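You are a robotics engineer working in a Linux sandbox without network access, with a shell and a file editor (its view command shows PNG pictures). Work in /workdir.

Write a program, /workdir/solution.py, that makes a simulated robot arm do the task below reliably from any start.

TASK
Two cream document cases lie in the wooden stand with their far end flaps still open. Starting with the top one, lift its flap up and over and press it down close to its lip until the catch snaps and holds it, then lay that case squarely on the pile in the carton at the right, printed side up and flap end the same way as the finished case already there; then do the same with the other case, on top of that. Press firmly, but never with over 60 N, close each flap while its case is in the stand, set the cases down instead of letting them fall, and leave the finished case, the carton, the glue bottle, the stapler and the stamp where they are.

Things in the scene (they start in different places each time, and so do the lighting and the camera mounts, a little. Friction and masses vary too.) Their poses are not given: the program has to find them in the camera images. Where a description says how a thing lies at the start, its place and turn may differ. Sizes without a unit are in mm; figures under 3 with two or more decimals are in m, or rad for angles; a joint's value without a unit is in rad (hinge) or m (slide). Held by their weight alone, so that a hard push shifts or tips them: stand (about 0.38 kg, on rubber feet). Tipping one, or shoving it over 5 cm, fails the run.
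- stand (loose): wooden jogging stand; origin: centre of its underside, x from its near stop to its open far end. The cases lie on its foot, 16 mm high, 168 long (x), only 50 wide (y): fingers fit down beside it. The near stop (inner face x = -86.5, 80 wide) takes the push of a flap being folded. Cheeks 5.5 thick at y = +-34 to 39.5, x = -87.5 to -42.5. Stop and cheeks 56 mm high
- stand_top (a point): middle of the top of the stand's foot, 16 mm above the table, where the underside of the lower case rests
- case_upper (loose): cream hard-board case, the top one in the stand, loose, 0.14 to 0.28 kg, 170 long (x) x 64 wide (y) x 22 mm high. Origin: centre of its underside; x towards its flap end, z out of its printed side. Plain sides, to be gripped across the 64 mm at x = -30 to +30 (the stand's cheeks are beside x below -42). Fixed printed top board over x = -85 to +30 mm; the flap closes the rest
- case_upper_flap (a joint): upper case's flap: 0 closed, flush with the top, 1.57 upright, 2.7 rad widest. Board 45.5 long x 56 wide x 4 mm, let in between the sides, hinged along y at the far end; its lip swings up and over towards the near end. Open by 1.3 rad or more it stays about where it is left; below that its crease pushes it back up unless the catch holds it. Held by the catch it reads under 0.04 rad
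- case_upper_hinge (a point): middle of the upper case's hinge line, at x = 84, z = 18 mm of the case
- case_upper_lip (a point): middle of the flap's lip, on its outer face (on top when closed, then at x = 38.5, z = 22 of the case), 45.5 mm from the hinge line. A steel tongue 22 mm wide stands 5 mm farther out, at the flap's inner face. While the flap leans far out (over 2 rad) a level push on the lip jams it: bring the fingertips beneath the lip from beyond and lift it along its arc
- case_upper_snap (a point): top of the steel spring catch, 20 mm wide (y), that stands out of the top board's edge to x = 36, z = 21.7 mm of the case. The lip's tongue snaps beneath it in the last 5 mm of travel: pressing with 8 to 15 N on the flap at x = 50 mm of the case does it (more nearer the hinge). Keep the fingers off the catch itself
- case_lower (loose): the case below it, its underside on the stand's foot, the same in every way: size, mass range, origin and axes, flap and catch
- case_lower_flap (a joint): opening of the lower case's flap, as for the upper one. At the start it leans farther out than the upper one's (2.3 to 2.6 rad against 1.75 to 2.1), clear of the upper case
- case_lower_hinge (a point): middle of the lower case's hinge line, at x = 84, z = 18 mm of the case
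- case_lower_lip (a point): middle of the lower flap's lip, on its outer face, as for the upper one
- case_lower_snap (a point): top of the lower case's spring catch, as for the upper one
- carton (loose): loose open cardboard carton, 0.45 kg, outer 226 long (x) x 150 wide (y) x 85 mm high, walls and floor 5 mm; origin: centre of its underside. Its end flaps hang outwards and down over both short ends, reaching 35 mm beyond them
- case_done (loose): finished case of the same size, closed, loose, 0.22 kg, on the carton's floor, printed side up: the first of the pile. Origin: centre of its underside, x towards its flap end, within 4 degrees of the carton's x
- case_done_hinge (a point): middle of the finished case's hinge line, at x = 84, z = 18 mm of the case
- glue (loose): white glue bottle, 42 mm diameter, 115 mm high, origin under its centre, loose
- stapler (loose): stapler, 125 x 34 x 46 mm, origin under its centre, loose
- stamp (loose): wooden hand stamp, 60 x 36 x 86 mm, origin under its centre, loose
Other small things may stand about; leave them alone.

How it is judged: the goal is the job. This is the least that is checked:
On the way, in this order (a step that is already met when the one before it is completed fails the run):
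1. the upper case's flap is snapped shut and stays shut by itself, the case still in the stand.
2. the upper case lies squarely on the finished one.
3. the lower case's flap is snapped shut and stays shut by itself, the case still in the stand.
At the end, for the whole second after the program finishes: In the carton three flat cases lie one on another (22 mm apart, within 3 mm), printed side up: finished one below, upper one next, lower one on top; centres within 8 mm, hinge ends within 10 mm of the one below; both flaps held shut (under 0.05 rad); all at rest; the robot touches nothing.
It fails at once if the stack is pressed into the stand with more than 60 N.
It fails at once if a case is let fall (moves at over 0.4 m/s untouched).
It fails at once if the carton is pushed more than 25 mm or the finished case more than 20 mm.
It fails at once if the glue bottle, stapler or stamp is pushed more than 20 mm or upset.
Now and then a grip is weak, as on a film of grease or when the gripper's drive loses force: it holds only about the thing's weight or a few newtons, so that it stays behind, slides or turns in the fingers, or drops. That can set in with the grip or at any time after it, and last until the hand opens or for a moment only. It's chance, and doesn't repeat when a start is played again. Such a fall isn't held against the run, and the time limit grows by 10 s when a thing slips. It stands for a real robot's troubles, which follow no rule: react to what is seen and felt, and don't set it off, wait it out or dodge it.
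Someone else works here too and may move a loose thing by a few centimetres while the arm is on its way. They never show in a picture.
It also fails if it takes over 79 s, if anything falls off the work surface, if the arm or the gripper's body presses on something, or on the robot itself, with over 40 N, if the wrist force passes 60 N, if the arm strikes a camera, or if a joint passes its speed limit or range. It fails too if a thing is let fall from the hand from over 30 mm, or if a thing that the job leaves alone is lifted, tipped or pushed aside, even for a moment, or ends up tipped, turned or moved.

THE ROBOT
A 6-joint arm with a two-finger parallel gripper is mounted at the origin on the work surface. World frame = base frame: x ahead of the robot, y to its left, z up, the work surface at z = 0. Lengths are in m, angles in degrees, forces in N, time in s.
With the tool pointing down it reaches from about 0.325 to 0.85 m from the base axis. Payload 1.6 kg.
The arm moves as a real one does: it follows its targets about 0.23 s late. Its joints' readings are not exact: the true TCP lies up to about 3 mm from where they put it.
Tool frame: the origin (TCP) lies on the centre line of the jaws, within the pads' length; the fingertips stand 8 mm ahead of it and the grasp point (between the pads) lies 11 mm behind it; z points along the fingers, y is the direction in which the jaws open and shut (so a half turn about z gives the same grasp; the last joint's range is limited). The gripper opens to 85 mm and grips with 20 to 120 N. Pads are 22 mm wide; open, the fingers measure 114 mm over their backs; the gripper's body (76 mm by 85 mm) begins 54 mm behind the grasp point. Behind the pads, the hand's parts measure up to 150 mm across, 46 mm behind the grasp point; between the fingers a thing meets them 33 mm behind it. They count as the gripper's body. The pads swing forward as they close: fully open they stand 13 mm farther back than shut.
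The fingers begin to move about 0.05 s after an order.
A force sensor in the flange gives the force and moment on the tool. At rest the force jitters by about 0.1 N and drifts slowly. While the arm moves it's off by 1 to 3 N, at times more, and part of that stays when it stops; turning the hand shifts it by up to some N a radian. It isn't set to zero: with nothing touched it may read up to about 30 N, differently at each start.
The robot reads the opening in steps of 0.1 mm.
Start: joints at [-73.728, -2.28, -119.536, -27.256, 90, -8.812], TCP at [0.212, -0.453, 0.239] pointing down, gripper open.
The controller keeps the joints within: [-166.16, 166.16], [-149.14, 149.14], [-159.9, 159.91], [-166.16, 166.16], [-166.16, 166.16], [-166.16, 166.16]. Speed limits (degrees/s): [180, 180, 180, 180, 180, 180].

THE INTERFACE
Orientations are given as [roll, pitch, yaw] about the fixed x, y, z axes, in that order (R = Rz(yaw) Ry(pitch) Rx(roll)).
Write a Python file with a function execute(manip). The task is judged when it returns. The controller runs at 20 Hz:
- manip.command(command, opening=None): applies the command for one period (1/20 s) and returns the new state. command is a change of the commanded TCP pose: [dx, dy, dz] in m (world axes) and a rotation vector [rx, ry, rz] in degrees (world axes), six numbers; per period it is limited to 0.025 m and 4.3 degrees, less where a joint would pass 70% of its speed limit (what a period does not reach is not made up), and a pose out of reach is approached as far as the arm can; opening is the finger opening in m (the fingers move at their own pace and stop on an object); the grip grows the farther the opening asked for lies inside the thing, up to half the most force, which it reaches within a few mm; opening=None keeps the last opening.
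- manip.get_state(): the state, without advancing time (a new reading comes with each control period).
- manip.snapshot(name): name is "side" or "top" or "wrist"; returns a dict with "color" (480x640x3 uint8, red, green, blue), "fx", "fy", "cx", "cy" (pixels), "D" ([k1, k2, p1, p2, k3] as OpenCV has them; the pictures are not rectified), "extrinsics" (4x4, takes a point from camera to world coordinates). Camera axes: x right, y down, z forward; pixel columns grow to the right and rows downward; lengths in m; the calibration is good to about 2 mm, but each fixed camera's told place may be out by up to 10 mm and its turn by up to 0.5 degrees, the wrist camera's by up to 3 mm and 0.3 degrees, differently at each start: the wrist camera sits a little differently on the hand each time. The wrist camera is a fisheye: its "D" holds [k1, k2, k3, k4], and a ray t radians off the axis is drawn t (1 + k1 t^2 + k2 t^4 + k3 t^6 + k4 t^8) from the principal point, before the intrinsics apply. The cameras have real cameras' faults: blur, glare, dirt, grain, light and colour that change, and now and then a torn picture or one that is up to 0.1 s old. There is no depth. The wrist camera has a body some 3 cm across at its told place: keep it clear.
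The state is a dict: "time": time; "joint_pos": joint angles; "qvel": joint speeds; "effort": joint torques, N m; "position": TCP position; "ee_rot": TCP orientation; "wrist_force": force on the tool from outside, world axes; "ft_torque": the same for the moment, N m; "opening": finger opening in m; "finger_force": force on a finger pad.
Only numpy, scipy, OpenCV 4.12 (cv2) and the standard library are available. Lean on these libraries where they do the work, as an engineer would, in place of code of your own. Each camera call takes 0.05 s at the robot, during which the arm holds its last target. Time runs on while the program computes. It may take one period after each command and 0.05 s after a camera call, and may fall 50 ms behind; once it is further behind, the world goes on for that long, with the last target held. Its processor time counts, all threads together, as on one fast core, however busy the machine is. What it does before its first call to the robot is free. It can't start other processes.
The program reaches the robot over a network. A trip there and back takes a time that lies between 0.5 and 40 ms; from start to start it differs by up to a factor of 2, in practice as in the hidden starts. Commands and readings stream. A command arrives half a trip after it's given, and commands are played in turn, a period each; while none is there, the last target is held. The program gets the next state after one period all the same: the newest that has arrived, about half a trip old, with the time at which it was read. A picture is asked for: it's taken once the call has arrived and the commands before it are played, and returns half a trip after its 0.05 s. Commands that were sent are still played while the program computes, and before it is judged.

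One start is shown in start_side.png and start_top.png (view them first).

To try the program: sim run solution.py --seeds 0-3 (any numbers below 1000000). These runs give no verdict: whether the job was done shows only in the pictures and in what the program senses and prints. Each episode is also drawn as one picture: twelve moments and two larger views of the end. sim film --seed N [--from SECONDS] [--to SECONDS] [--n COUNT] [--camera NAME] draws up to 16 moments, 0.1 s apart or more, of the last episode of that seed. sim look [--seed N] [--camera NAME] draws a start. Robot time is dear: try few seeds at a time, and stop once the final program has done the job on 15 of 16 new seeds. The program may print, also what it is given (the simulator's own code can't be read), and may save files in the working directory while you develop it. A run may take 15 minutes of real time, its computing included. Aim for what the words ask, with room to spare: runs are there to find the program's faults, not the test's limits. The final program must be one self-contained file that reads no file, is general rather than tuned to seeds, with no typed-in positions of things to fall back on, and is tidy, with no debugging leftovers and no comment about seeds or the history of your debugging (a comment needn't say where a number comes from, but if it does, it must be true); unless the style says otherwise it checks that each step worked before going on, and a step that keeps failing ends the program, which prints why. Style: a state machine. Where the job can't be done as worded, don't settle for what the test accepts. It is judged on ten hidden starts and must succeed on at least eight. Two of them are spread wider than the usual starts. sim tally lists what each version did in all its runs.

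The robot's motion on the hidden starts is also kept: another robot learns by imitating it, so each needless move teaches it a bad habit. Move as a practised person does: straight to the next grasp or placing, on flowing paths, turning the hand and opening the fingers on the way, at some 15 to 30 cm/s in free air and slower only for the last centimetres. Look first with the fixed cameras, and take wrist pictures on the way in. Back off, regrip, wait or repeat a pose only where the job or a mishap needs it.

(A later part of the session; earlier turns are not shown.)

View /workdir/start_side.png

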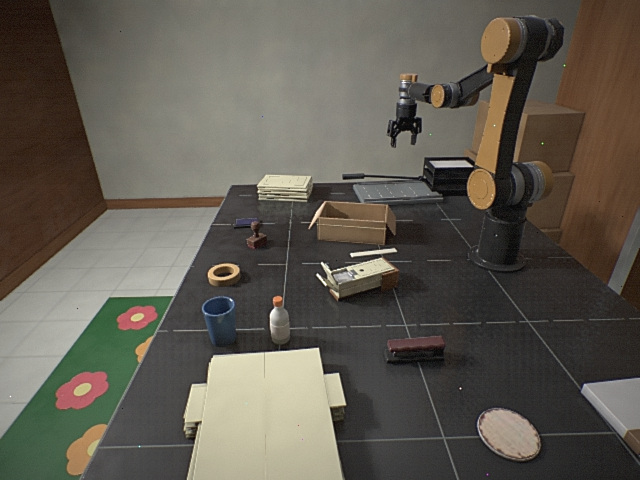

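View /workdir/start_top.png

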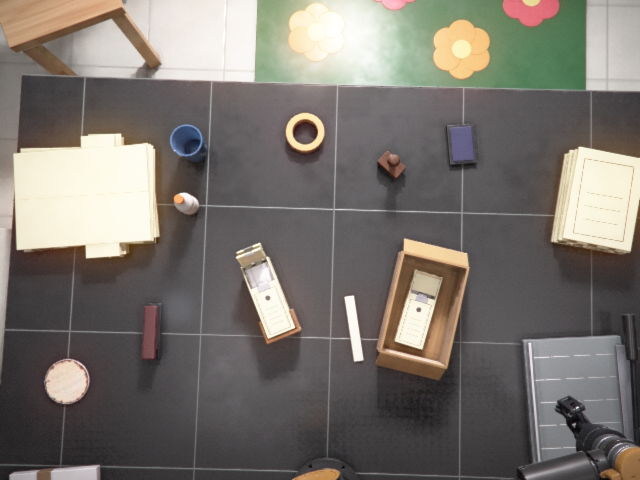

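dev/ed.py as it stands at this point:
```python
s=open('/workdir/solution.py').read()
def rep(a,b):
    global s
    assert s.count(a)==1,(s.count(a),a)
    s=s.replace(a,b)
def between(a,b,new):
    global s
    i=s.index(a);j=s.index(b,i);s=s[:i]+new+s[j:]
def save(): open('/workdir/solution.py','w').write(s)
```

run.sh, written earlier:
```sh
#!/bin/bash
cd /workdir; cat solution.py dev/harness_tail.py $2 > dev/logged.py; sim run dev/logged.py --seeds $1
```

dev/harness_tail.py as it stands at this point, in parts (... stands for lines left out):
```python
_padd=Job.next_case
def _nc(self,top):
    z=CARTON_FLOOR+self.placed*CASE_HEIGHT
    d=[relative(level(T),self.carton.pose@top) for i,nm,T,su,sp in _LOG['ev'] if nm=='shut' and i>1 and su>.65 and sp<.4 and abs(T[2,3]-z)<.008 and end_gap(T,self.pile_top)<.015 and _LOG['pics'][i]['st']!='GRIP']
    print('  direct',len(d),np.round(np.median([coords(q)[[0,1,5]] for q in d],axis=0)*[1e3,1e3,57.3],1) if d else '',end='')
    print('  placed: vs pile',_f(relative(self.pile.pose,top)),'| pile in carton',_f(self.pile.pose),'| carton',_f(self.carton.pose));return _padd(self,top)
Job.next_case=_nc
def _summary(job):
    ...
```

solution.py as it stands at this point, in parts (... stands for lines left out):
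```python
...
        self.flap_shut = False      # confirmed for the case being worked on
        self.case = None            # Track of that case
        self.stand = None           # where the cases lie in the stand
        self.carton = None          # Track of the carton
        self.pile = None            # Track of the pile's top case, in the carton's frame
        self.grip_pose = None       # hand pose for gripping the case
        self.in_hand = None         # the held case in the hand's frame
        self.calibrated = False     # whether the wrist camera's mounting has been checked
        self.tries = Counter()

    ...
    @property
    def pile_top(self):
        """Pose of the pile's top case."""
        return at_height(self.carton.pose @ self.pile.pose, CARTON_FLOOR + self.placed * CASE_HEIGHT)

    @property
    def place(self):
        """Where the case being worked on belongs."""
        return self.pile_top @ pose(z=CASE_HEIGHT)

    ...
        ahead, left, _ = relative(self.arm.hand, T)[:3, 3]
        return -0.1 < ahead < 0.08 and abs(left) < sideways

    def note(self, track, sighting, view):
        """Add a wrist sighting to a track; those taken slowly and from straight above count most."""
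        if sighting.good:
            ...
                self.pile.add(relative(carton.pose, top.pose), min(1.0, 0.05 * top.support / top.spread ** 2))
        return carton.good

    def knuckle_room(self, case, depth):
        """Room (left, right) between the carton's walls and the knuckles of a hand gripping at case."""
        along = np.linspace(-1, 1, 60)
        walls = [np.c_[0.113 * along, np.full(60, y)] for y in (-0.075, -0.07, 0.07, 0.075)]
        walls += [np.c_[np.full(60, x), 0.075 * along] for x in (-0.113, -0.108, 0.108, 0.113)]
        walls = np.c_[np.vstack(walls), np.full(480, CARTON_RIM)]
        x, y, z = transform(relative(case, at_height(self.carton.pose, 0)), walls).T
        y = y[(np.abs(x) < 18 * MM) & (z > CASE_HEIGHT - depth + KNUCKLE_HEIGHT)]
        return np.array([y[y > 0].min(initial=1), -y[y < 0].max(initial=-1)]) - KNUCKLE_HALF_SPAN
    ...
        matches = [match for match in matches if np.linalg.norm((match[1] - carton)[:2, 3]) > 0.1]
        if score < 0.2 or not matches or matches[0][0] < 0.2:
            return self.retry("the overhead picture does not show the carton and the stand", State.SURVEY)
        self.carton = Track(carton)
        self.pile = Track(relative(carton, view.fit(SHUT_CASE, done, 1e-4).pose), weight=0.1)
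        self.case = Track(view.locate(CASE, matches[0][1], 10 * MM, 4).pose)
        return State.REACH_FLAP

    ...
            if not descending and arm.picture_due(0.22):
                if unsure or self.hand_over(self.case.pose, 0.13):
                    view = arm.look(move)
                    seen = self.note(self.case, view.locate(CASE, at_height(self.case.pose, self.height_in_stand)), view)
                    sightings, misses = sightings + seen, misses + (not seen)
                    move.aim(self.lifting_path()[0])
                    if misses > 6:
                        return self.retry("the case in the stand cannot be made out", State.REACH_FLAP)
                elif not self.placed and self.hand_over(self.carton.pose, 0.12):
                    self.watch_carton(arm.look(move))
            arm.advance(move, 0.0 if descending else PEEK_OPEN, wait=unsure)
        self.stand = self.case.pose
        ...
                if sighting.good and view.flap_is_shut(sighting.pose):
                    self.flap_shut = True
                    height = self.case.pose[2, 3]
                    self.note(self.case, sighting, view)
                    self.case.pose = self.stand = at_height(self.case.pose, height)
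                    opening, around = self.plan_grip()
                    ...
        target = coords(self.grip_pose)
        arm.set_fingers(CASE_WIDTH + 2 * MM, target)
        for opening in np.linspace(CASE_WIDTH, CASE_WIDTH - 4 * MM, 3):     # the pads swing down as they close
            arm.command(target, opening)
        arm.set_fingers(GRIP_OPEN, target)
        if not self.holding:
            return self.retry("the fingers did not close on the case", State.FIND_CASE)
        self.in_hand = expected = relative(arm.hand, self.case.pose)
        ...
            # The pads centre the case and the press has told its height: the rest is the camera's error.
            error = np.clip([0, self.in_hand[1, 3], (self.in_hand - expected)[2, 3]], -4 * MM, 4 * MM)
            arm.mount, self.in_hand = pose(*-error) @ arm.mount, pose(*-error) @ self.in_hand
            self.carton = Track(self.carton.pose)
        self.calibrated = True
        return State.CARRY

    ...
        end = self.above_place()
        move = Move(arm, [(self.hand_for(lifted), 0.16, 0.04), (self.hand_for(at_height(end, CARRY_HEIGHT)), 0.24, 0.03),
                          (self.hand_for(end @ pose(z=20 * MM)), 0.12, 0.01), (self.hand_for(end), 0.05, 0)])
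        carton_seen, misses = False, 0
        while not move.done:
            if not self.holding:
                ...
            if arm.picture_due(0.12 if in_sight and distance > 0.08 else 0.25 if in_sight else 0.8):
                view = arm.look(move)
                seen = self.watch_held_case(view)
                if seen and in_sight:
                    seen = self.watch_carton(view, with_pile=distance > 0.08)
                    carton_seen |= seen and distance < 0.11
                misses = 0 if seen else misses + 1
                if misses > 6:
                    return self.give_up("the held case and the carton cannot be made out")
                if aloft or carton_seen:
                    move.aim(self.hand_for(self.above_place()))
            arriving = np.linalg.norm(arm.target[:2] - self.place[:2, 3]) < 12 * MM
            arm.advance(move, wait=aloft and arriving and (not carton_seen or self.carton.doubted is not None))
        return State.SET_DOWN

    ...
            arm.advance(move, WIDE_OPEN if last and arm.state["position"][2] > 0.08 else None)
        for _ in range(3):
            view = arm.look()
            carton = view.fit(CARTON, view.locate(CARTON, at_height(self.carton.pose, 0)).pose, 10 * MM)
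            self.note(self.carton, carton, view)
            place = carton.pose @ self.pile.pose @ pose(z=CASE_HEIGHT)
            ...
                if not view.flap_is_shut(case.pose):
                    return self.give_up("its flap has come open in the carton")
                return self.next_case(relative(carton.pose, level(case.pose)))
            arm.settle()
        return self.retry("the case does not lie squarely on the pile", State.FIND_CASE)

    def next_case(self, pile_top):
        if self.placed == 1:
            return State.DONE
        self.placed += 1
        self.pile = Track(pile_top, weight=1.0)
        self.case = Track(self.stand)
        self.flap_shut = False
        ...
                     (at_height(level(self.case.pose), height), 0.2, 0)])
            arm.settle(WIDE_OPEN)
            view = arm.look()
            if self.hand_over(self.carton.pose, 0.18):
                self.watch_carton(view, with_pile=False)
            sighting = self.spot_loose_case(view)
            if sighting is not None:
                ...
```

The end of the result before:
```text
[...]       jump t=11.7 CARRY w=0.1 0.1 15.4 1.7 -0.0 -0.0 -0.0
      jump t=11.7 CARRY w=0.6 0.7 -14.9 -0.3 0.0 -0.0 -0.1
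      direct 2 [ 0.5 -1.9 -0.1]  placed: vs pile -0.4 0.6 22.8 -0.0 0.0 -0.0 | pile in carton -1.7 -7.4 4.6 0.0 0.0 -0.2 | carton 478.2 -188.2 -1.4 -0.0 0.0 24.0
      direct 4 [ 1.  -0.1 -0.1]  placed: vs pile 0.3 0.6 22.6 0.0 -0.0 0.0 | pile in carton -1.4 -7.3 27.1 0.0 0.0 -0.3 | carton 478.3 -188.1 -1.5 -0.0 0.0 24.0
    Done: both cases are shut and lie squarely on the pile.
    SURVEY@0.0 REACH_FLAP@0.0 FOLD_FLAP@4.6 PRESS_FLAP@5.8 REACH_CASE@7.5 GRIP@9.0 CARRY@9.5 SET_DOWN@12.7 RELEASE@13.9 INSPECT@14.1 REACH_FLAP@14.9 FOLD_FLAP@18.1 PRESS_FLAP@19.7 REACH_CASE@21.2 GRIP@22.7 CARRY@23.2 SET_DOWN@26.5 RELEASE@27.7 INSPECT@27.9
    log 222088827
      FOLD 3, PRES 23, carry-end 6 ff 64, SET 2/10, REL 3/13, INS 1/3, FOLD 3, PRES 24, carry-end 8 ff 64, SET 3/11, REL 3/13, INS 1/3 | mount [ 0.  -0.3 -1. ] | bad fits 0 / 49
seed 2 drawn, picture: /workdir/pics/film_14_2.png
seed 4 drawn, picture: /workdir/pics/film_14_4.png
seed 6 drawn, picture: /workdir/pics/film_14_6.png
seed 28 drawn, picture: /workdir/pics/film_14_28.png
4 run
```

```bash
cd /workdir; python3 dev/show.py 222089121 9.0 11.6; python3 dev/show.py 222089121 27.5 29.2 | cut -c1-200 | awk 'NR%2';  python3 dev/show.py 222089117 ev | grep -v REACH_FLAP | head -40; python3 dev/show.py 222088827 ev | sed -n 1,26p;  python3 dev/show.py 222085416 ev | sed -n 1,26p; python3 dev/show.py 222089117 pics 9 10 11 12 13 14 15 16 17
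```

View /workdir/pics/a.png

```text
9.03 REACH_CASE cmd [542.7 161.5  50.8] pos [543.3 161.8  57.5] F [0. 0. 0.] o 78.0 ff 0.0
9.07 REACH_CASE cmd [542.7 161.5  50.8] pos [543.1 161.7  55.4] F [-0.   0.1 -0.2] o 78.0 ff 0.0
9.12 GRIP cmd [542.7 161.5  50.8] pos [543.  161.7  54. ] F [0.1 0.1 0.3] o 78.0 ff 0.0
9.18 GRIP cmd [542.7 161.5  50.8] pos [542.9 161.7  53.1] F [ 0.2 -0.2 -0.2] o 77.4 ff 0.0
9.22 GRIP cmd [542.7 161.5  50.8] pos [542.9 161.7  52.5] F [ 0.2 -0.6 -0.2] o 71.2 ff 0.0
9.28 GRIP cmd [542.7 161.5  50.8] pos [542.9 161.   52.1] F [-0.2 -0.4 -0.2] o 66.3 ff 0.0
9.32 GRIP cmd [542.7 161.5  50.8] pos [543.  161.   51.8] F [-0.3 -0.2 -0.2] o 66.0 ff 0.0
9.38 GRIP cmd [542.7 161.5  50.8] pos [543.  160.7  51.6] F [ 0.  -0.1  0.1] o 65.4 ff 0.0
9.43 GRIP cmd [542.7 161.5  50.8] pos [543.2 160.4  51.6] F [-5.7 -0.7 11.2] o 63.7 ff 13.7
9.47 GRIP cmd [542.7 161.5  50.8] pos [543.6 160.4  52. ] F [-3.3 -0.7 13.2] o 62.4 ff 60.6
9.53 GRIP cmd [542.7 161.5  50.8] pos [543.7 160.4  52.1] F [-1.  -0.1  7.7] o 62.4 ff 64.8
9.57 GRIP cmd [542.7 161.5  50.8] pos [543.7 160.4  52.1] F [-0.6 -0.3  7.4] o 62.4 ff 64.8
9.72 CARRY cmd [542.7 161.5  52. ] pos [543.4 160.4  51.6] F [ 0.2  0.1 -1.2] o 63.5 ff 18.4
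9.77 REGRIP cmd [542.7 161.5  50.8] pos [543.3 160.5  51.6] F [-0.3 -0.7  0.7] o 63.7 ff 13.8
9.82 REGRIP cmd [542.7 161.5  50.8] pos [543.2 160.7  51.5] F [-0.3 -0.4  0.7] o 63.7 ff 13.4
9.87 REGRIP cmd [542.7 161.5  50.8] pos [543.1 160.9  51.4] F [-0.5 -0.1  0.1] o 64.1 ff 1.1
9.92 REGRIP cmd [542.7 161.5  50.8] pos [542.9 161.1  51.3] F [-0.4 -0.4 -0.2] o 70.5 ff 0.0
9.97 REGRIP cmd [542.7 161.5  50.8] pos [542.8 161.3  51.3] F [-0.2 -0.1 -0.4] o 71.9 ff 0.0
10.02 GRIP cmd [542.7 161.5  50.8] pos [542.8 161.4  51.3] F [-0.1  0.1 -0.3] o 72.1 ff 0.0
10.07 GRIP cmd [542.7 161.5  50.8] pos [542.8 161.5  51.3] F [-0.   0.  -0.4] o 71.5 ff 0.0
10.12 GRIP cmd [542.7 161.5  50.8] pos [542.7 161.6  51.2] F [ 0.2  0.1 -0.3] o 66.4 ff 0.0
10.17 GRIP cmd [542.7 161.5  50.8] pos [542.7 161.6  51.2] F [-0.1  0.1 -0.2] o 66.0 ff 0.0
10.22 GRIP cmd [542.7 161.5  50.8] pos [542.7 161.6  51.3] F [-0.1 -0.3 -0.2] o 65.4 ff 0.0
10.27 GRIP cmd [542.7 161.5  50.8] pos [542.8 161.7  51.3] F [-4.6 -1.1 11.3] o 63.7 ff 13.8
10.32 GRIP cmd [542.7 161.5  50.8] pos [543.1 161.7  51.7] F [-6.  -2.5 21.1] o 62.5 ff 60.5
10.37 GRIP cmd [542.7 161.5  50.8] pos [543.2 161.6  51.7] F [-4.2 -2.4 15.7] o 62.4 ff 63.0
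10.42 GRIP cmd [542.7 161.5  50.8] pos [543.2 161.7  51.8] F [-4.1 -2.2 15.6] o 62.4 ff 63.0
10.56 CARRY cmd [542.7 161.5  52. ] pos [543.2 161.6  51.8] F [-4.2 -2.3 15.6] o 62.4 ff 63.0
10.61 CARRY cmd [541.9 161.   56.5] pos [543.2 161.7  51.8] F [-4.1 -2.4 15.6] o 62.4 ff 63.0
10.66 CARRY cmd [541.9 161.   56.5] pos [543.2 161.7  51.7] F [-3.7 -2.4 15.1] o 62.4 ff 63.0
10.71 CARRY cmd [541.9 161.   56.5] pos [543.  161.6  51.9] F [ 1.6 -1.6  3.8] o 62.4 ff 64.2
10.76 CARRY cmd [541.9 161.   56.5] pos [542.3 161.5  52. ] F [ 2.5 -1.7 -2.5] o 62.2 ff 65.5
10.81 CARRY cmd [541.9 161.   56.5] pos [541.8 161.5  52.5] F [ 1.8 -0.5 -3.1] o 62.2 ff 65.6
10.86 CARRY cmd [541.9 161.   56.5] pos [541.7 161.5  53.4] F [ 2.5 -0.3 -2.4] o 62.2 ff 65.6
10.91 CARRY cmd [541.9 161.   56.5] pos [541.7 161.5  54.2] F [ 2.3 -0.4 -3. ] o 62.2 ff 65.6
10.96 CARRY cmd [541.9 161.   56.5] pos [541.7 161.5  54.9] F [ 2.5 -0.3 -2.4] o 62.2 ff 65.6
11.01 CARRY cmd [541.9 161.   57.7] pos [541.7 161.5  55.4] F [ 2.4 -0.7 -2.5] o 62.2 ff 65.6
11.06 CARRY cmd [541.9 161.   60.1] pos [541.7 161.5  55.8] F [ 2.5 -0.5 -2.4] o 62.2 ff 65.6
11.11 CARRY cmd [541.9 161.   64.4] pos [541.6 161.5  56.1] F [ 2.2 -0.8 -2.7] o 62.2 ff 65.6
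11.16 CARRY cmd [541.8 161.1  70.6] pos [541.6 161.4  56.7] F [ 2.3 -0.5 -2.9] o 62.2 ff 65.6
11.21 CARRY cmd [541.8 161.1  78.3] pos [541.4 161.4  57.8] F [ 2.4 -0.6 -3.1] o 62.2 ff 65.6
11.26 CARRY cmd [541.8 161.1  86.3] pos [541.2 161.4  59.7] F [ 2.6 -0.2 -3.5] o 62.2 ff 65.6
11.31 CARRY cmd [541.2 159.1 101.3] pos [540.7 161.3  62.6] F [ 2.7 -0.4 -3.4] o 62.2 ff 65.6
11.45 CARRY cmd [539.6 152.8 113.5] pos [540.1 161.2  78.6] F [ 0.3 -0.1 -1. ] o 62.2 ff 65.7
11.50 CARRY cmd [538.3 147.3 118.3] pos [540.4 161.2  85.4] F [ 0.4  0.2 -1. ] o 62.2 ff 65.7
11.55 CARRY cmd [536.6 140.4 121.8] pos [539.7 160.9  91.1] F [-0.7  0.5 -1.5] o 62.2 ff 65.7
11.60 CARRY cmd [534.6 132.  123.9] pos [538.9 160.2  97.1] F [-1.   1.1 -2. ] o 62.2 ff 65.7
27.54 CARRY cmd [ 461.7 -166.   117.7] pos [ 477.4 -104.7  117.4] F [0. 0. 0.] o 63.1 ff 46.8
27.73 CARRY cmd [ 451.7 -207.1  117.7] pos [ 465.3 -149.6  117.2] F [-1.4 -1.6 -1.6] o 63.1 ff 46.8
27.93 CARRY cmd [ 441.8 -247.3  117.4] pos [ 455.3 -190.8  117.6] F [-2.4 -0.7  1.2] o 63.1 ff 46.6
28.12 CARRY cmd [ 436.6 -267.7  104. ] pos [ 444.9 -231.4  115.9] F [-1.6 -1.5  1.2] o 63.1 ff 48.0
28.23 CARRY cmd [ 436.4 -268.1   91.8] pos [ 440.  -248.2  113.7] F [-2.1 -0.9  1.4] o 62.9 ff 47.9
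28.32 CARRY cmd [ 436.4 -268.    77.7] pos [ 437.6 -258.4  107.1] F [-2.2 -1.4  0.9] o 62.9 ff 47.9
28.52 CARRY cmd [ 436.4 -268.3   69. ] pos [ 436.5 -266.6   88.4] F [-1.7 -0.6 -0.9] o 62.9 ff 48.0
28.62 CARRY cmd [ 436.5 -268.4   64. ] pos [ 436.6 -267.7   81.1] F [-1.9 -0.8  0.8] o 62.9 ff 48.0
28.82 CARRY cmd [ 436.5 -268.5   59.5] pos [ 436.5 -268.1   68.5] F [-1.   0.2  0.6] o 62.9 ff 48.0
28.92 SET_DOWN cmd [ 436.5 -268.6   59.5] pos [ 436.4 -268.2   64.2] F [-1.9 -0.9  0.6] o 62.9 ff 48.0
29.02 SET_DOWN cmd [ 436.5 -268.6   59.5] pos [ 436.4 -268.3   61.9] F [-1.4 -0.8  0.2] o 62.9 ff 48.0
29.12 SET_DOWN cmd [ 436.5 -268.6   58.7] pos [ 436.5 -268.4   60.8] F [-1.5 -0.9  0.2] o 62.9 ff 48.0
1 0.17 SURVEY carton [ 538.9 -227.    -0.     0.    -0.     8.5] 0.99 0.15 hand [ 211.5 -451.5  237.6]
1 0.17 SURVEY shut [ 531.3 -226.1    5.     0.    -0.    11.6] 1.00 0.19 hand [ 211.5 -451.5  237.6]
1 0.17 SURVEY case [577.3  -6.5  39.1   0.    0.  -19.2] 0.97 0.17 hand [ 211.5 -451.5  237.6]
5 8.01 REACH_CASE case [579.9  -6.4  36.6  -0.    0.  -19. ] 0.89 0.22 hand [603.  -14.3  80.1]
6 9.21 GRIP shut [580.3  -6.3  36.5   0.1   0.1 -18.9] 0.87 0.16 hand [581.3  -7.5  52.1]
7 10.05 CARRY shut [576.6 -16.5  95.8   0.3   0.  -17. ] 0.86 0.16 hand [576.9 -22.8 114.9]
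8 10.44 CARRY shut [564.6 -78.8 109.4   0.3  -0.2  -8.5] 0.82 0.17 hand [563.7 -89.2 124.3]
8 10.44 CARRY carton [ 545.1 -229.8    0.     0.    -0.     9. ] 0.96 0.36 hand [563.7 -89.2 124.3]
8 10.44 CARRY shut [ 536.9 -228.7    3.7    0.    -0.    11.8] 0.76 0.20 hand [563.7 -89.2 124.3]
9 10.63 CARRY shut [ 555.9 -118.5  109.7    0.    -0.    -3.5] 0.87 0.15 hand [ 555.3 -126.5  124.4]
9 10.63 CARRY carton [ 550.1 -226.2    0.1    0.    -0.     9. ] 1.00 0.40 hand [ 555.3 -126.5  124.4]
9 10.63 CARRY shut [ 536.8 -228.2    3.8    0.    -0.    11.8] 0.83 0.21 hand [ 555.3 -126.5  124.4]
10 10.83 CARRY shut [ 549.1 -155.1  110.4   -0.    -0.1    1.6] 0.84 0.16 hand [ 549.1 -164.8  125.1]
10 10.83 CARRY carton [ 544.1 -227.2    1.5    0.    -0.     9.2] 0.82 0.28 hand [ 549.1 -164.8  125.1]
10 10.83 CARRY shut [ 537.  -228.6    4.1    0.    -0.    11.9] 0.71 0.28 hand [ 549.1 -164.8  125.1]
11 11.18 CARRY shut [ 538.4 -211.1  103.4   -0.     0.2    9.5] 0.87 0.15 hand [ 539.1 -216.7  113.6]
11 11.18 CARRY carton [ 544.6 -229.8   -2.4   -0.    -0.     9. ] 0.90 0.18 hand [ 539.1 -216.7  113.6]
12 11.53 CARRY shut [ 534.9 -227.7   68.3   -0.2    0.2   11.7] 0.87 0.16 hand [ 536.2 -227.9   77.6]
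12 11.53 CARRY carton [ 538.5 -230.2   -2.3   -0.     0.     8.6] 0.70 0.29 hand [ 536.2 -227.9   77.6]
13 14.02 INSPECT carton [ 545.1 -229.3   -1.6   -0.    -0.     9. ] 1.00 0.29 hand [ 530.8 -231.4  126.4]
13 14.02 INSPECT carton [ 545.1 -229.3   -1.6   -0.    -0.     9. ] 1.00 0.29 hand [ 530.8 -231.4  126.4]
13 14.02 INSPECT shut [ 529.3 -230.2   26.    -0.    -0.    11.4] 0.84 0.14 hand [ 530.8 -231.4  126.4]
13 14.02 INSPECT shut [ 529.4 -230.1   26.5    0.2   -0.4   11.4] 0.92 0.14 hand [ 530.8 -231.4  126.4]
14 14.61 INSPECT carton [ 544.8 -229.2   -2.    -0.    -0.     9. ] 1.00 0.15 hand [ 530.3 -230.8  149.9]
14 14.61 INSPECT carton [ 544.8 -229.2   -2.    -0.     0.     9. ] 1.00 0.15 hand [ 530.3 -230.8  149.9]
14 14.61 INSPECT shut [ 528.6 -230.2   25.8   -0.    -0.    11.4] 0.91 0.12 hand [ 530.3 -230.8  149.9]
14 14.61 INSPECT shut [ 528.5 -230.1   25.7    0.2    0.1   11.4] 0.91 0.12 hand [ 530.3 -230.8  149.9]
15 14.76 INSPECT carton [ 544.8 -229.2   -2.    -0.     0.     9. ] 1.00 0.15 hand [ 530.3 -230.9  150.1]
15 14.76 INSPECT carton [ 544.8 -229.2   -2.    -0.     0.     9. ] 1.00 0.15 hand [ 530.3 -230.9  150.1]
15 14.76 INSPECT shut [ 528.7 -230.2   25.9    0.     0.    11.4] 0.91 0.12 hand [ 530.3 -230.9  150.1]
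15 14.76 INSPECT shut [ 528.5 -230.1   25.6    0.3    0.2   11.4] 0.92 0.12 hand [ 530.3 -230.9  150.1]
16 15.11 FIND_CASE carton [ 544.9 -229.2   -2.    -0.     0.     8.9] 1.00 0.15 hand [ 531.4 -231.5  151.5]
16 15.11 FIND_CASE shut [ 528.5 -230.1   25.6    0.3    0.1   11.4] 0.92 0.12 hand [ 531.4 -231.5  151.5]
16 15.11 FIND_CASE shut [ 528.5 -230.1   25.6    0.3    0.1   11.4] 0.92 0.12 hand [ 531.4 -231.5  151.5]
17 17.09 GRIP shut [ 530.  -232.    25.9    0.2    0.1   11.5] 0.85 0.16 hand [ 528.6 -232.2   33.5]
18 17.93 CARRY shut [ 529.8 -230.6   89.     0.2   -0.2   11.5] 0.86 0.17 hand [ 528.8 -231.1  102.1]
18 17.93 CARRY carton [ 544.9 -229.4   -1.7   -0.     0.     9. ] 1.00 100.00 hand [ 528.8 -231.1  102.1]
19 18.27 CARRY shut [ 533.7 -229.1  102.2    0.    -0.    11.8] 0.86 0.16 hand [ 532.5 -228.9  108.8]
19 18.27 CARRY carton [ 545.  -229.3   -2.1   -0.     0.     9. ] 1.00 0.27 hand [ 532.5 -228.9  108.8]
20 18.62 CARRY shut [ 535.9 -230.    95.6   -0.1   -0.1   11.7] 0.86 0.16 hand [ 534.9 -230.6   98.7]
1 0.17 SURVEY carton [ 494.1 -186.8   -0.     0.     0.    24.4] 0.99 0.15 hand [ 211.5 -451.5  237.6]
1 0.17 SURVEY shut [ 494.1 -193.6    5.     0.     0.    24.3] 0.97 0.19 hand [ 211.5 -451.5  237.6]
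1 0.17 SURVEY case [455.9 185.6  39.8   0.    0.    1.3] 0.82 0.21 hand [ 211.5 -451.5  237.6]
2 3.33 REACH_FLAP case [441.7 182.   40.5  -0.    0.    1.1] 0.77 0.25 hand [440.1  98.9 179.7]
3 3.62 REACH_FLAP case [442.2 181.6  41.4  -0.    0.    0.8] 0.90 0.19 hand [463.1 147.1 172.8]
4 3.91 REACH_FLAP case [440.2 182.   39.6  -0.    0.    1.1] 0.84 0.20 hand [492.1 175.8 165.6]
5 4.21 REACH_FLAP case [439.9 182.3  38.9  -0.    0.    1. ] 0.78 0.36 hand [535.3 185.7 154.3]
6 8.36 REACH_CASE case [439.2 182.9  38.1  -0.    0.    0.8] 0.89 0.26 hand [462.4 182.7  79.9]
7 9.55 GRIP shut [439.6 182.9  38.1  -0.2   0.2   0.8] 0.86 0.17 hand [440.5 182.6  51.8]
8 10.44 CARRY shut [441.2 164.   99.9  -0.   -0.1   2.2] 0.86 0.18 hand [444.1 156.2 118. ]
9 11.33 CARRY shut [469.5 -24.4 109.4   0.2   0.1  14. ] 0.86 0.17 hand [472.2 -36.2 124. ]
10 11.53 CARRY shut [475.5 -69.1 109.5   0.1   0.2  16.5] 0.86 0.18 hand [478.7 -79.9 124. ]
10 11.53 CARRY carton [ 482.8 -200.     0.     0.     0.    24. ] 0.80 0.71 hand [478.7 -79.9 124. ]
10 11.53 CARRY shut [ 477.7 -194.2    4.9    0.     0.    24. ] 0.69 0.25 hand [478.7 -79.9 124. ]
11 11.73 CARRY shut [ 481.2 -111.2  109.6    0.1    0.2   19.1] 0.83 0.18 hand [ 482.3 -120.7  124.2]
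11 11.73 CARRY carton [ 476.7 -185.9    1.7   -0.    -0.    24. ] 0.92 0.29 hand [ 482.3 -120.7  124.2]
11 11.73 CARRY shut [ 478.2 -193.4    6.3    0.    -0.    23.8] 0.68 0.32 hand [ 482.3 -120.7  124.2]
12 12.07 CARRY shut [ 479.2 -168.6  105.3    0.1    0.2   22.7] 0.86 0.17 hand [ 479.7 -175.6  116.4]
12 12.07 CARRY carton [ 477.7 -188.7   -1.6   -0.     0.    24. ] 0.86 0.20 hand [ 479.7 -175.6  116.4]
13 12.42 CARRY shut [ 479.2 -192.7   73.1   -0.3    0.2   23.8] 0.86 0.17 hand [ 480.1 -193.1   82. ]
13 12.42 CARRY carton [ 478.4 -188.4   -2.    -0.     0.    24. ] 0.99 0.17 hand [ 480.1 -193.1   82. ]
14 14.96 INSPECT carton [ 478.6 -188.2   -1.3   -0.    -0.    24. ] 0.96 0.17 hand [ 479.6 -194.3  125.4]
14 14.96 INSPECT carton [ 478.6 -188.2   -1.3   -0.    -0.    24. ] 0.97 0.16 hand [ 479.6 -194.3  125.4]
14 14.96 INSPECT shut [ 479.3 -195.5   25.3    0.    -0.    23.9] 0.82 0.16 hand [ 479.6 -194.3  125.4]
14 14.96 INSPECT shut [ 479.5 -195.3   26.     0.2   -0.5   23.8] 0.85 0.16 hand [ 479.6 -194.3  125.4]
15 16.61 REACH_FLAP case [441.7 180.5  18.5  -0.    0.    1.2] 0.83 0.24 hand [467.6 101.6 166.8]
1 0.17 SURVEY carton [ 465.5 -192.4    0.    -0.     0.   -15.2] 0.79 0.15 hand [ 211.5 -451.5  237.6]
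1 0.17 SURVEY shut [ 473.2 -196.2    5.    -0.    -0.   -17.9] 0.99 0.18 hand [ 211.5 -451.5  237.6]
1 0.17 SURVEY case [477.2 -43.   39.7  -0.    0.  -14.2] 0.96 0.19 hand [ 211.5 -451.5  237.6]
2 1.93 REACH_FLAP carton [ 465.8 -183.4   -1.7   -0.     0.   -15.2] 0.84 0.20 hand [ 376.  -221.   200.9]
2 1.93 REACH_FLAP shut [ 471.8 -187.     6.6   -0.     0.   -17.6] 0.94 0.20 hand [ 376.  -221.   200.9]
3 2.22 REACH_FLAP carton [ 464.  -185.4    1.5    0.     0.   -14.9] 0.72 0.45 hand [ 411.1 -168.5  190.5]
3 2.22 REACH_FLAP shut [ 471.2 -188.3    6.9   -0.     0.   -17.7] 0.92 0.19 hand [ 411.1 -168.5  190.5]
4 2.51 REACH_FLAP case [476.5 -37.8  42.7  -0.    0.  -14.1] 0.88 0.22 hand [ 448.2 -118.2  181.8]
5 2.81 REACH_FLAP case [476.6 -38.3  43.   -0.    0.  -14.3] 0.90 0.18 hand [491.6 -74.6 172.3]
6 3.11 REACH_FLAP case [475.9 -37.8  42.3  -0.    0.  -14.4] 0.85 0.17 hand [535.9 -55.7 163.2]
7 7.50 REACH_CASE case [473.5 -37.3  40.9  -0.    0.  -14.7] 0.94 0.22 hand [498.1 -43.9  80. ]
8 8.79 GRIP shut [473.5 -37.5  40.5   0.    0.3 -14.5] 0.98 0.19 hand [475.1 -37.9  44.9]
9 9.53 CARRY shut [472.5 -41.8  84.5   0.3   0.1 -14.7] 0.97 0.20 hand [473.9 -46.4  98.1]
9 9.53 CARRY carton [ 445.7 -181.     0.     0.     0.   -15.9] 0.58 0.40 hand [473.9 -46.4  98.1]
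9 9.53 CARRY shut [ 470.6 -190.6    3.    -0.     0.   -18.4] 0.96 0.17 hand [473.9 -46.4  98.1]
10 9.73 CARRY shut [472.9 -62.7 102.8  -0.4  -0.8 -14.6] 0.80 0.24 hand [473.9 -72.8 112.3]
10 9.73 CARRY carton [ 463.8 -183.     0.     0.     0.   -15.7] 0.34 0.65 hand [473.9 -72.8 112.3]
11 9.93 CARRY shut [ 471.7 -101.7  108.4   -0.3   -0.1  -16.2] 0.92 0.24 hand [ 473.4 -112.8  116.6]
11 9.93 CARRY carton [ 463.4 -188.3   -3.     0.     0.   -15.8] 0.83 0.36 hand [ 473.4 -112.8  116.6]
11 9.93 CARRY shut [ 470.8 -190.3    3.7   -0.     0.   -18.7] 0.82 0.24 hand [ 473.4 -112.8  116.6]
12 10.28 CARRY shut [ 470.4 -168.5  105.2   -0.    -0.3  -18.2] 0.85 0.22 hand [ 471.6 -175.5  108.6]
12 10.28 CARRY carton [ 463.5 -186.7   -1.8   -0.     0.   -15.7] 0.68 0.25 hand [ 471.6 -175.5  108.6]
13 10.62 CARRY shut [ 470.9 -189.5   71.6    0.     0.4  -18.8] 0.99 0.20 hand [ 472.5 -190.2   73.4]
13 10.62 CARRY carton [ 463.8 -186.2   -1.9   -0.     0.   -15.7] 0.90 0.21 hand [ 472.5 -190.2   73.4]
14 13.16 INSPECT carton [ 463.6 -186.3   -1.2   -0.    -0.   -15.6] 0.87 0.16 hand [ 472.6 -188.6  127.1]
14 13.16 INSPECT carton [ 463.6 -186.3   -1.2    0.    -0.   -15.6] 0.87 0.16 hand [ 472.6 -188.6  127.1]
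```

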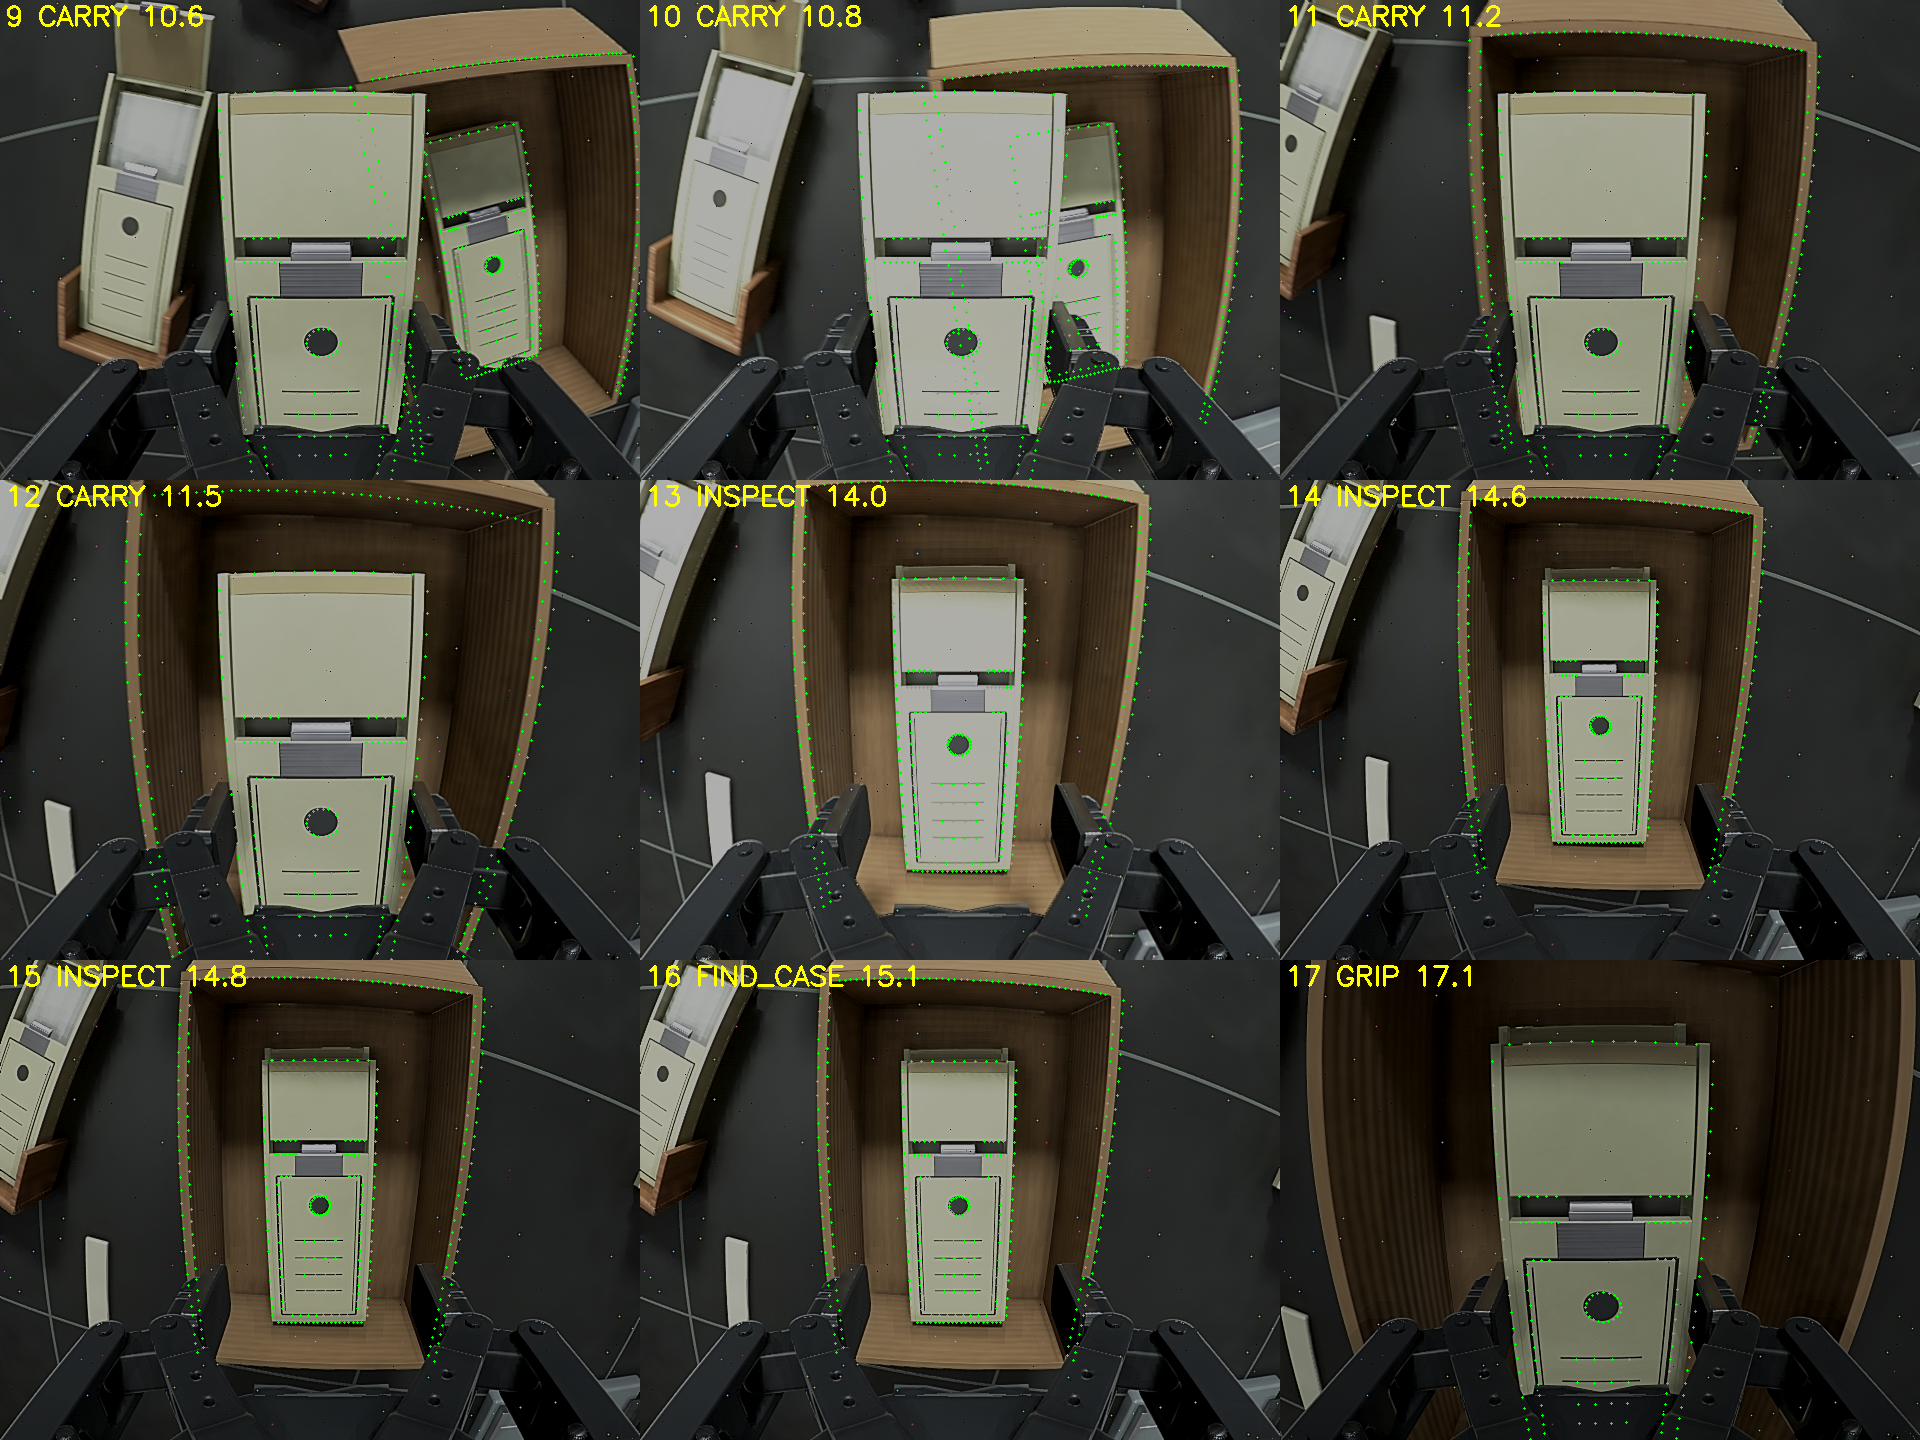

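```bash
cd /workdir; python3 - <<'E'
import sys;sys.path.insert(0,'dev')
from ed import *
between("        self.carton = None  ","        self.grip_pose = None",'''        self.pile = None            # Track of the pile's top case
        self.pile_seen = False      # whether that rests on wrist pictures of the pile itself
        self.carton_offsets = []    # measurements of the carton's pose in that case's frame
''')
rep("return at_height(self.carton.pose @ self.pile.pose, CARTON_FLOOR + self.placed * CASE_HEIGHT)","return at_height(self.pile.pose, CARTON_FLOOR + self.placed * CASE_HEIGHT)")
rep('''    @property
    def place(self):''','''    @property
    def carton_offset(self):
        """The carton in the frame of the pile's top case; wrist measurements supersede the overhead one."""
        return pose(*np.median([coords(T) for T in self.carton_offsets[1:] or self.carton_offsets], axis=0))

    @property
    def carton(self):
        return at_height(self.pile.pose @ self.carton_offset, 0)

    @property
    def place(self):''')
between("    def note(self","    def knuckle_room",'''    def note(self, track, T, view):
        """Add a wrist sighting to a track; those taken slowly and from straight above count most."""
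        lag = 0.11 * self.arm.hand_velocity
        sideways = relative(T, view.camera)[1, 3]
        track.add(T, 1 / (1 + (sideways / 0.06) ** 2 + lag @ lag / 0.015 ** 2), lag)

    def watch_pile(self, view):
        """Find the pile itself, and the carton around it."""
        top = view.locate(SHUT_CASE, self.pile_top)
        if top.good and top.support > 0.65:
            self.note(self.pile, top.pose, view)
            self.pile_seen = True
            rim = view.locate(CARTON, at_height(top.pose @ self.carton_offset, 0), 15 * MM, 4)
            if rim.good and rim.support > 0.75 and rim.spread < 0.45:
                self.carton_offsets.append(relative(top.pose, rim.pose))

    def watch_carton(self, view):
        """With the pile hidden, see by the carton's rim whether it has been moved; false if unclear."""
        unmoved, found = view.fit(CARTON, self.carton), view.locate(CARTON, self.carton)
        clear = found.support > 0.7 and found.spread < 0.35
        moved = end_gap(found.pose, self.carton) > 6 * MM and found.support > unmoved.support + 0.12
        if clear and (moved or not self.pile_seen and end_gap(found.pose, unmoved.pose) < 2 * MM):
            self.note(self.pile, found.pose @ np.linalg.inv(self.carton_offset), view)
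            self.pile_seen = self.pile_seen and self.pile.doubted is not None
            return self.pile.doubted is None
        return unmoved.support > 0.65

''')
rep("relative(case, at_height(self.carton.pose, 0))","relative(case, self.carton)")
between("        self.carton = Track(carton)","        self.case = Track(view.locate",'''        self.pile = Track(view.fit(SHUT_CASE, done, 1e-4).pose)
        self.carton_offsets = [relative(self.pile.pose, carton)]
''')
rep("""self.hand_over(self.carton.pose, 0.12):
                    self.watch_carton(arm.look(move))""","""self.hand_over(self.pile.pose, 0.12):
                    self.watch_pile(arm.look(move))""")
rep("""                    seen = self.note(self.case, view.locate(CASE, at_height(self.case.pose, self.height_in_stand)), view)
                    sightings, misses = sightings + seen, misses + (not seen)
                    move.aim(self.lifting_path()[0])
""","""                    sighting = view.locate(CASE, at_height(self.case.pose, self.height_in_stand))
                    sightings, misses = sightings + sighting.good, misses + (not sighting.good)
                    if sighting.good:
                        self.note(self.case, sighting.pose, view)
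                        move.aim(self.lifting_path()[0])
""")
rep("self.note(self.case, sighting, view)","self.note(self.case, sighting.pose, view)")
rep("            self.carton = Track(self.carton.pose)\n","            self.pile.weight *= 0.1\n")
rep("""                if seen and in_sight:
                    seen = self.watch_carton(view, with_pile=distance > 0.08)
                    carton_seen |= seen and distance < 0.11
""","""                if seen and in_sight and distance > 0.08:
                    self.watch_pile(view)
                elif seen and in_sight:
                    seen = confirmed = self.watch_carton(view)
""")
rep("carton_seen, misses = False, 0","confirmed, misses = False, 0")
rep("if aloft or carton_seen:","if aloft:")
rep("""            arriving = np.linalg.norm(arm.target[:2] - self.place[:2, 3]) < 12 * MM
            arm.advance(move, wait=aloft and arriving and (not carton_seen or self.carton.doubted is not None))""",
"""            entering = move.corners_left < 1.1 and (pose(*arm.target) @ self.in_hand)[2, 3] > 70 * MM
            arm.advance(move, wait=entering and not confirmed)""")
rep("""            arm.command(target, opening)
        arm.set_fingers(GRIP_OPEN, target)
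""","""            arm.command(target + [0, 0, 0.7 * MM, 0, 0, 0], opening)
        arm.set_fingers(GRIP_OPEN, arm.target)
        arm.pressing = True
""")
between("            carton = view.fit(CARTON, view.locate(CARTON, at_height","            arm.settle()\n        return self.retry(\"the case does not lie",'''            steady = self.watch_carton(view)
            case = view.fit(SHUT_CASE, view.locate(SHUT_CASE, self.place, 30 * MM, 8).pose, 5 * MM, 0.03)
            flat = abs((case.pose - self.place)[2, 3]) < 8 * MM and tilt(case.pose) < 0.06
            if steady and case.good and flat and end_gap(case.pose, self.place) < SQUARE_WITHIN:
                if not view.flap_is_shut(case.pose):
                    return self.give_up("its flap has come open in the carton")
                return self.next_case(level(case.pose))
''')
rep("""        self.pile = Track(pile_top, weight=1.0)""","""        self.carton_offsets = [relative(pile_top, self.carton)] * 2
        self.pile, self.pile_seen = Track(pile_top, weight=1.0), True""")
rep("""            if self.hand_over(self.carton.pose, 0.18):
                self.watch_carton(view, with_pile=False)""","""            if self.hand_over(self.pile.pose, 0.08):
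                self.watch_carton(view)""")
save()
p='dev/harness_tail.py';s=open(p).read()
s=s.replace("self.carton.pose@top","top").replace("'| pile in carton',_f(self.pile.pose),'| carton',_f(self.carton.pose)","'| carton off',_f(self.carton_offset),len(self.carton_offsets)")
open(p,'w').write(s)
E
cat > dev/drop1.py <<'E'
_D={'n':0}
def _hook(m,c,o):
    j=m.job
    if m.st=='CARRY' and _D['n']==0:
        p=j.arm.state['position']
        if np.linalg.norm(p[:2]-j.stand[:2,3])>0.13: _D['n']=1
    if 0<_D['n']<5:
        _D['n']+=1;o=0.066 if _D['n']<4 else 0.056
    return c,o
E
dev/run.sh 100-103; dev/run.sh 3 dev/drop1.py
```

```text
seed 100: ran (29.74 s, 0.16 s of it while the program computed)
  peaks (forces smoothed over 0.04 s; joint_speed as a share of its limit): {'wrist_N': 24.41, 'joint_speed': 0.23}
  printed:
      direct 1 [ 0.3  0.4 -0. ]  placed: vs pile 0.3 0.4 21.9 -0.0 0.0 -0.0 | carton off -5.8 -1.8 -8.5 0.0 -0.0 -2.5 2
      direct 4 [0.8 0.4 0.1]  placed: vs pile 0.5 0.5 22.2 0.0 0.0 0.1 | carton off -6.1 -1.2 -25.8 0.0 -0.0 -2.1 4
    Done: both cases are shut and lie squarely on the pile.
    SURVEY@0.0 REACH_FLAP@0.0 FOLD_FLAP@4.1 PRESS_FLAP@5.3 REACH_CASE@6.9 GRIP@8.5 CARRY@9.0 SET_DOWN@12.4 RELEASE@13.5 INSPECT@13.6 REACH_FLAP@14.5 FOLD_FLAP@17.8 PRESS_FLAP@19.3 REACH_CASE@20.8 GRIP@22.4 CARRY@22.9 SET_DOWN@26.1 RELEASE@27.3 INSPECT@27.4
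    log 222256634
      FOLD 4, PRES 24, carry-end 1 ff 64, SET 2/8, REL 2/11, INS 1/3, FOLD 3, PRES 23, carry-end 3 ff 64, SET 2/8, REL 2/10, INS 1/2 | mount [ 0.  -1.2 -1.6] | bad fits 0 / 49
seed 101: ran (29.86 s, 0.14 s of it while the program computed)
  peaks (forces smoothed over 0.04 s; joint_speed as a share of its limit): {'wrist_N': 23.55, 'joint_speed': 0.19}
  printed:
      direct 2 [-0.2  0.3 -0.1]  placed: vs pile -0.1 0.4 23.1 -0.0 0.0 -0.1 | carton off -3.4 4.7 -2.6 -0.0 -0.0 1.3 3
      direct 4 [ 0.8  0.6 -0. ]  placed: vs pile 0.6 0.4 22.9 -0.0 0.0 -0.0 | carton off -3.3 4.3 -25.8 0.0 -0.0 1.4 2
    Done: both cases are shut and lie squarely on the pile.
    SURVEY@0.0 REACH_FLAP@0.0 FOLD_FLAP@4.4 PRESS_FLAP@5.6 REACH_CASE@7.3 GRIP@8.7 CARRY@9.2 SET_DOWN@12.4 RELEASE@13.5 INSPECT@13.7 REACH_FLAP@14.5 FOLD_FLAP@17.8 PRESS_FLAP@19.4 REACH_CASE@21.0 GRIP@22.5 CARRY@23.0 SET_DOWN@26.3 RELEASE@27.4 INSPECT@27.6
    log 222255317
      FOLD 3, PRES 23, carry-end 2 ff 64, SET 2/9, REL 2/10, INS 2/2, FOLD 3, PRES 24, carry-end 8 ff 64, SET 1/9, REL 2/10, INS 1/3 | mount [ 0.  -0.6 -2.1] | bad fits 0 / 52
seed 102: ran (29.52 s, 0.14 s of it while the program computed)
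  peaks (forces smoothed over 0.04 s; joint_speed as a share of its limit): {'wrist_N': 24.08, 'joint_speed': 0.21}
  printed:
      direct 2 [-0.   0.1 -0. ]  placed: vs pile -0.0 0.2 22.3 -0.0 0.0 -0.0 | carton off -1.7 -5.0 -5.0 -0.0 -0.0 2.9 2
      direct 5 [ 0.5 -0.1  0.1]  placed: vs pile 0.4 -0.1 22.2 -0.0 0.0 -0.0 | carton off -1.7 -5.2 -25.5 0.0 -0.0 3.1 4
    Done: both cases are shut and lie squarely on the pile.
    SURVEY@0.0 REACH_FLAP@0.0 FOLD_FLAP@4.3 PRESS_FLAP@5.5 REACH_CASE@7.1 GRIP@8.6 CARRY@9.1 SET_DOWN@12.3 RELEASE@13.4 INSPECT@13.6 REACH_FLAP@14.4 FOLD_FLAP@17.6 PRESS_FLAP@19.2 REACH_CASE@20.7 GRIP@22.2 CARRY@22.7 SET_DOWN@25.9 RELEASE@27.1 INSPECT@27.2
    log 222256525
      FOLD 3, PRES 24, carry-end 2 ff 64, SET 1/9, REL 2/11, INS 1/3, FOLD 3, PRES 24, carry-end 2 ff 64, SET 2/9, REL 2/11, INS 2/3 | mount [ 0.  -1.3  1.4] | bad fits 0 / 53
seed 103: ran (30.15 s, 0.11 s of it while the program computed)
  peaks (forces smoothed over 0.04 s; joint_speed as a share of its limit): {'wrist_N': 23.66, 'joint_speed': 0.2}
  printed:
      jump t=11.6 CARRY w=0.0 -7.2 -19.5 -2.0 0.0 -0.0 -1.0
      direct 3 [-0.1  0.8 -0.1]  placed: vs pile -0.3 0.6 22.3 -0.0 0.0 -0.0 | carton off -9.5 -5.0 -6.1 -0.0 -0.0 3.7 2
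      direct 4 [0.2 0.7 0. ]  placed: vs pile 0.1 0.4 22.1 -0.0 0.0 -0.0 | carton off -9.3 -5.0 -25.5 0.0 -0.0 3.7 4
    Done: both cases are shut and lie squarely on the pile.
    SURVEY@0.0 REACH_FLAP@0.0 FOLD_FLAP@4.8 PRESS_FLAP@6.0 REACH_CASE@7.6 GRIP@9.1 CARRY@9.6 SET_DOWN@12.9 RELEASE@14.0 INSPECT@14.2 REACH_FLAP@15.0 FOLD_FLAP@18.3 PRESS_FLAP@19.9 REACH_CASE@21.4 GRIP@22.9 CARRY@23.4 SET_DOWN@26.7 RELEASE@27.8 INSPECT@27.9
    log 222255556
      FOLD 3, PRES 23, carry-end 2 ff 64, SET 2/9, REL 2/10, INS 2/2, FOLD 5, PRES 25, carry-end 4 ff 64, SET 2/8, REL 1/10, INS 1/3 | mount [ 0.   0.5 -1.1] | bad fits 0 / 54
seed 100 drawn, picture: /workdir/pics/film_18_100.png
seed 101 drawn, picture: /workdir/pics/film_18_101.png
seed 102 drawn, picture: /workdir/pics/film_18_102.png
seed 103 drawn, picture: /workdir/pics/film_18_103.png
4 run
seed 3: ran (34.48 s, 0.19 s of it while the program computed)
  peaks (forces smoothed over 0.04 s; joint_speed as a share of its limit): {'wrist_N': 25.4, 'joint_speed': 0.22}
  printed:
    10.6 s: the case slipped out of the fingers; trying again
      direct 3 [ 0.1  0.7 -0.2]  placed: vs pile -0.3 0.5 21.1 -0.0 0.0 -0.0 | carton off -4.8 3.0 -6.7 -0.0 0.0 -3.0 4
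      direct 3 [0.1 0.5 0. ]  placed: vs pile -0.0 0.4 22.1 0.0 0.0 0.1 | carton off -4.6 2.9 -25.5 0.0 -0.0 -2.8 3
    Done: both cases are shut and lie squarely on the pile.
    SURVEY@0.0 REACH_FLAP@0.0 FOLD_FLAP@3.9 PRESS_FLAP@5.1 REACH_CASE@6.7 GRIP@8.2 CARRY@8.7 FIND_CASE@10.6 REACH_CASE@12.2 GRIP@13.8 CARRY@14.3 SET_DOWN@17.0 RELEASE@18.2 INSPECT@18.4 REACH_FLAP@19.1 FOLD_FLAP@22.4 PRESS_FLAP@23.9 REACH_CASE@25.4 GRIP@27.0 CARRY@27.5 SET_DOWN@30.8 RELEASE@32.0 INSPECT@32.2
    log 222335339
      FOLD 3, PRES 24, carry-end 3 ff 0, carry-end 2 ff 25, SET 1/8, REL 2/10, INS 1/3, FOLD 3, PRES 24, carry-end 3 ff 64, SET 2/8, REL 2/10, INS 1/3 | mount [ 0.  -0.7 -2.7] | bad fits 7 / 60
seed 3 drawn, picture: /workdir/pics/film_19_3.png
1 run
```

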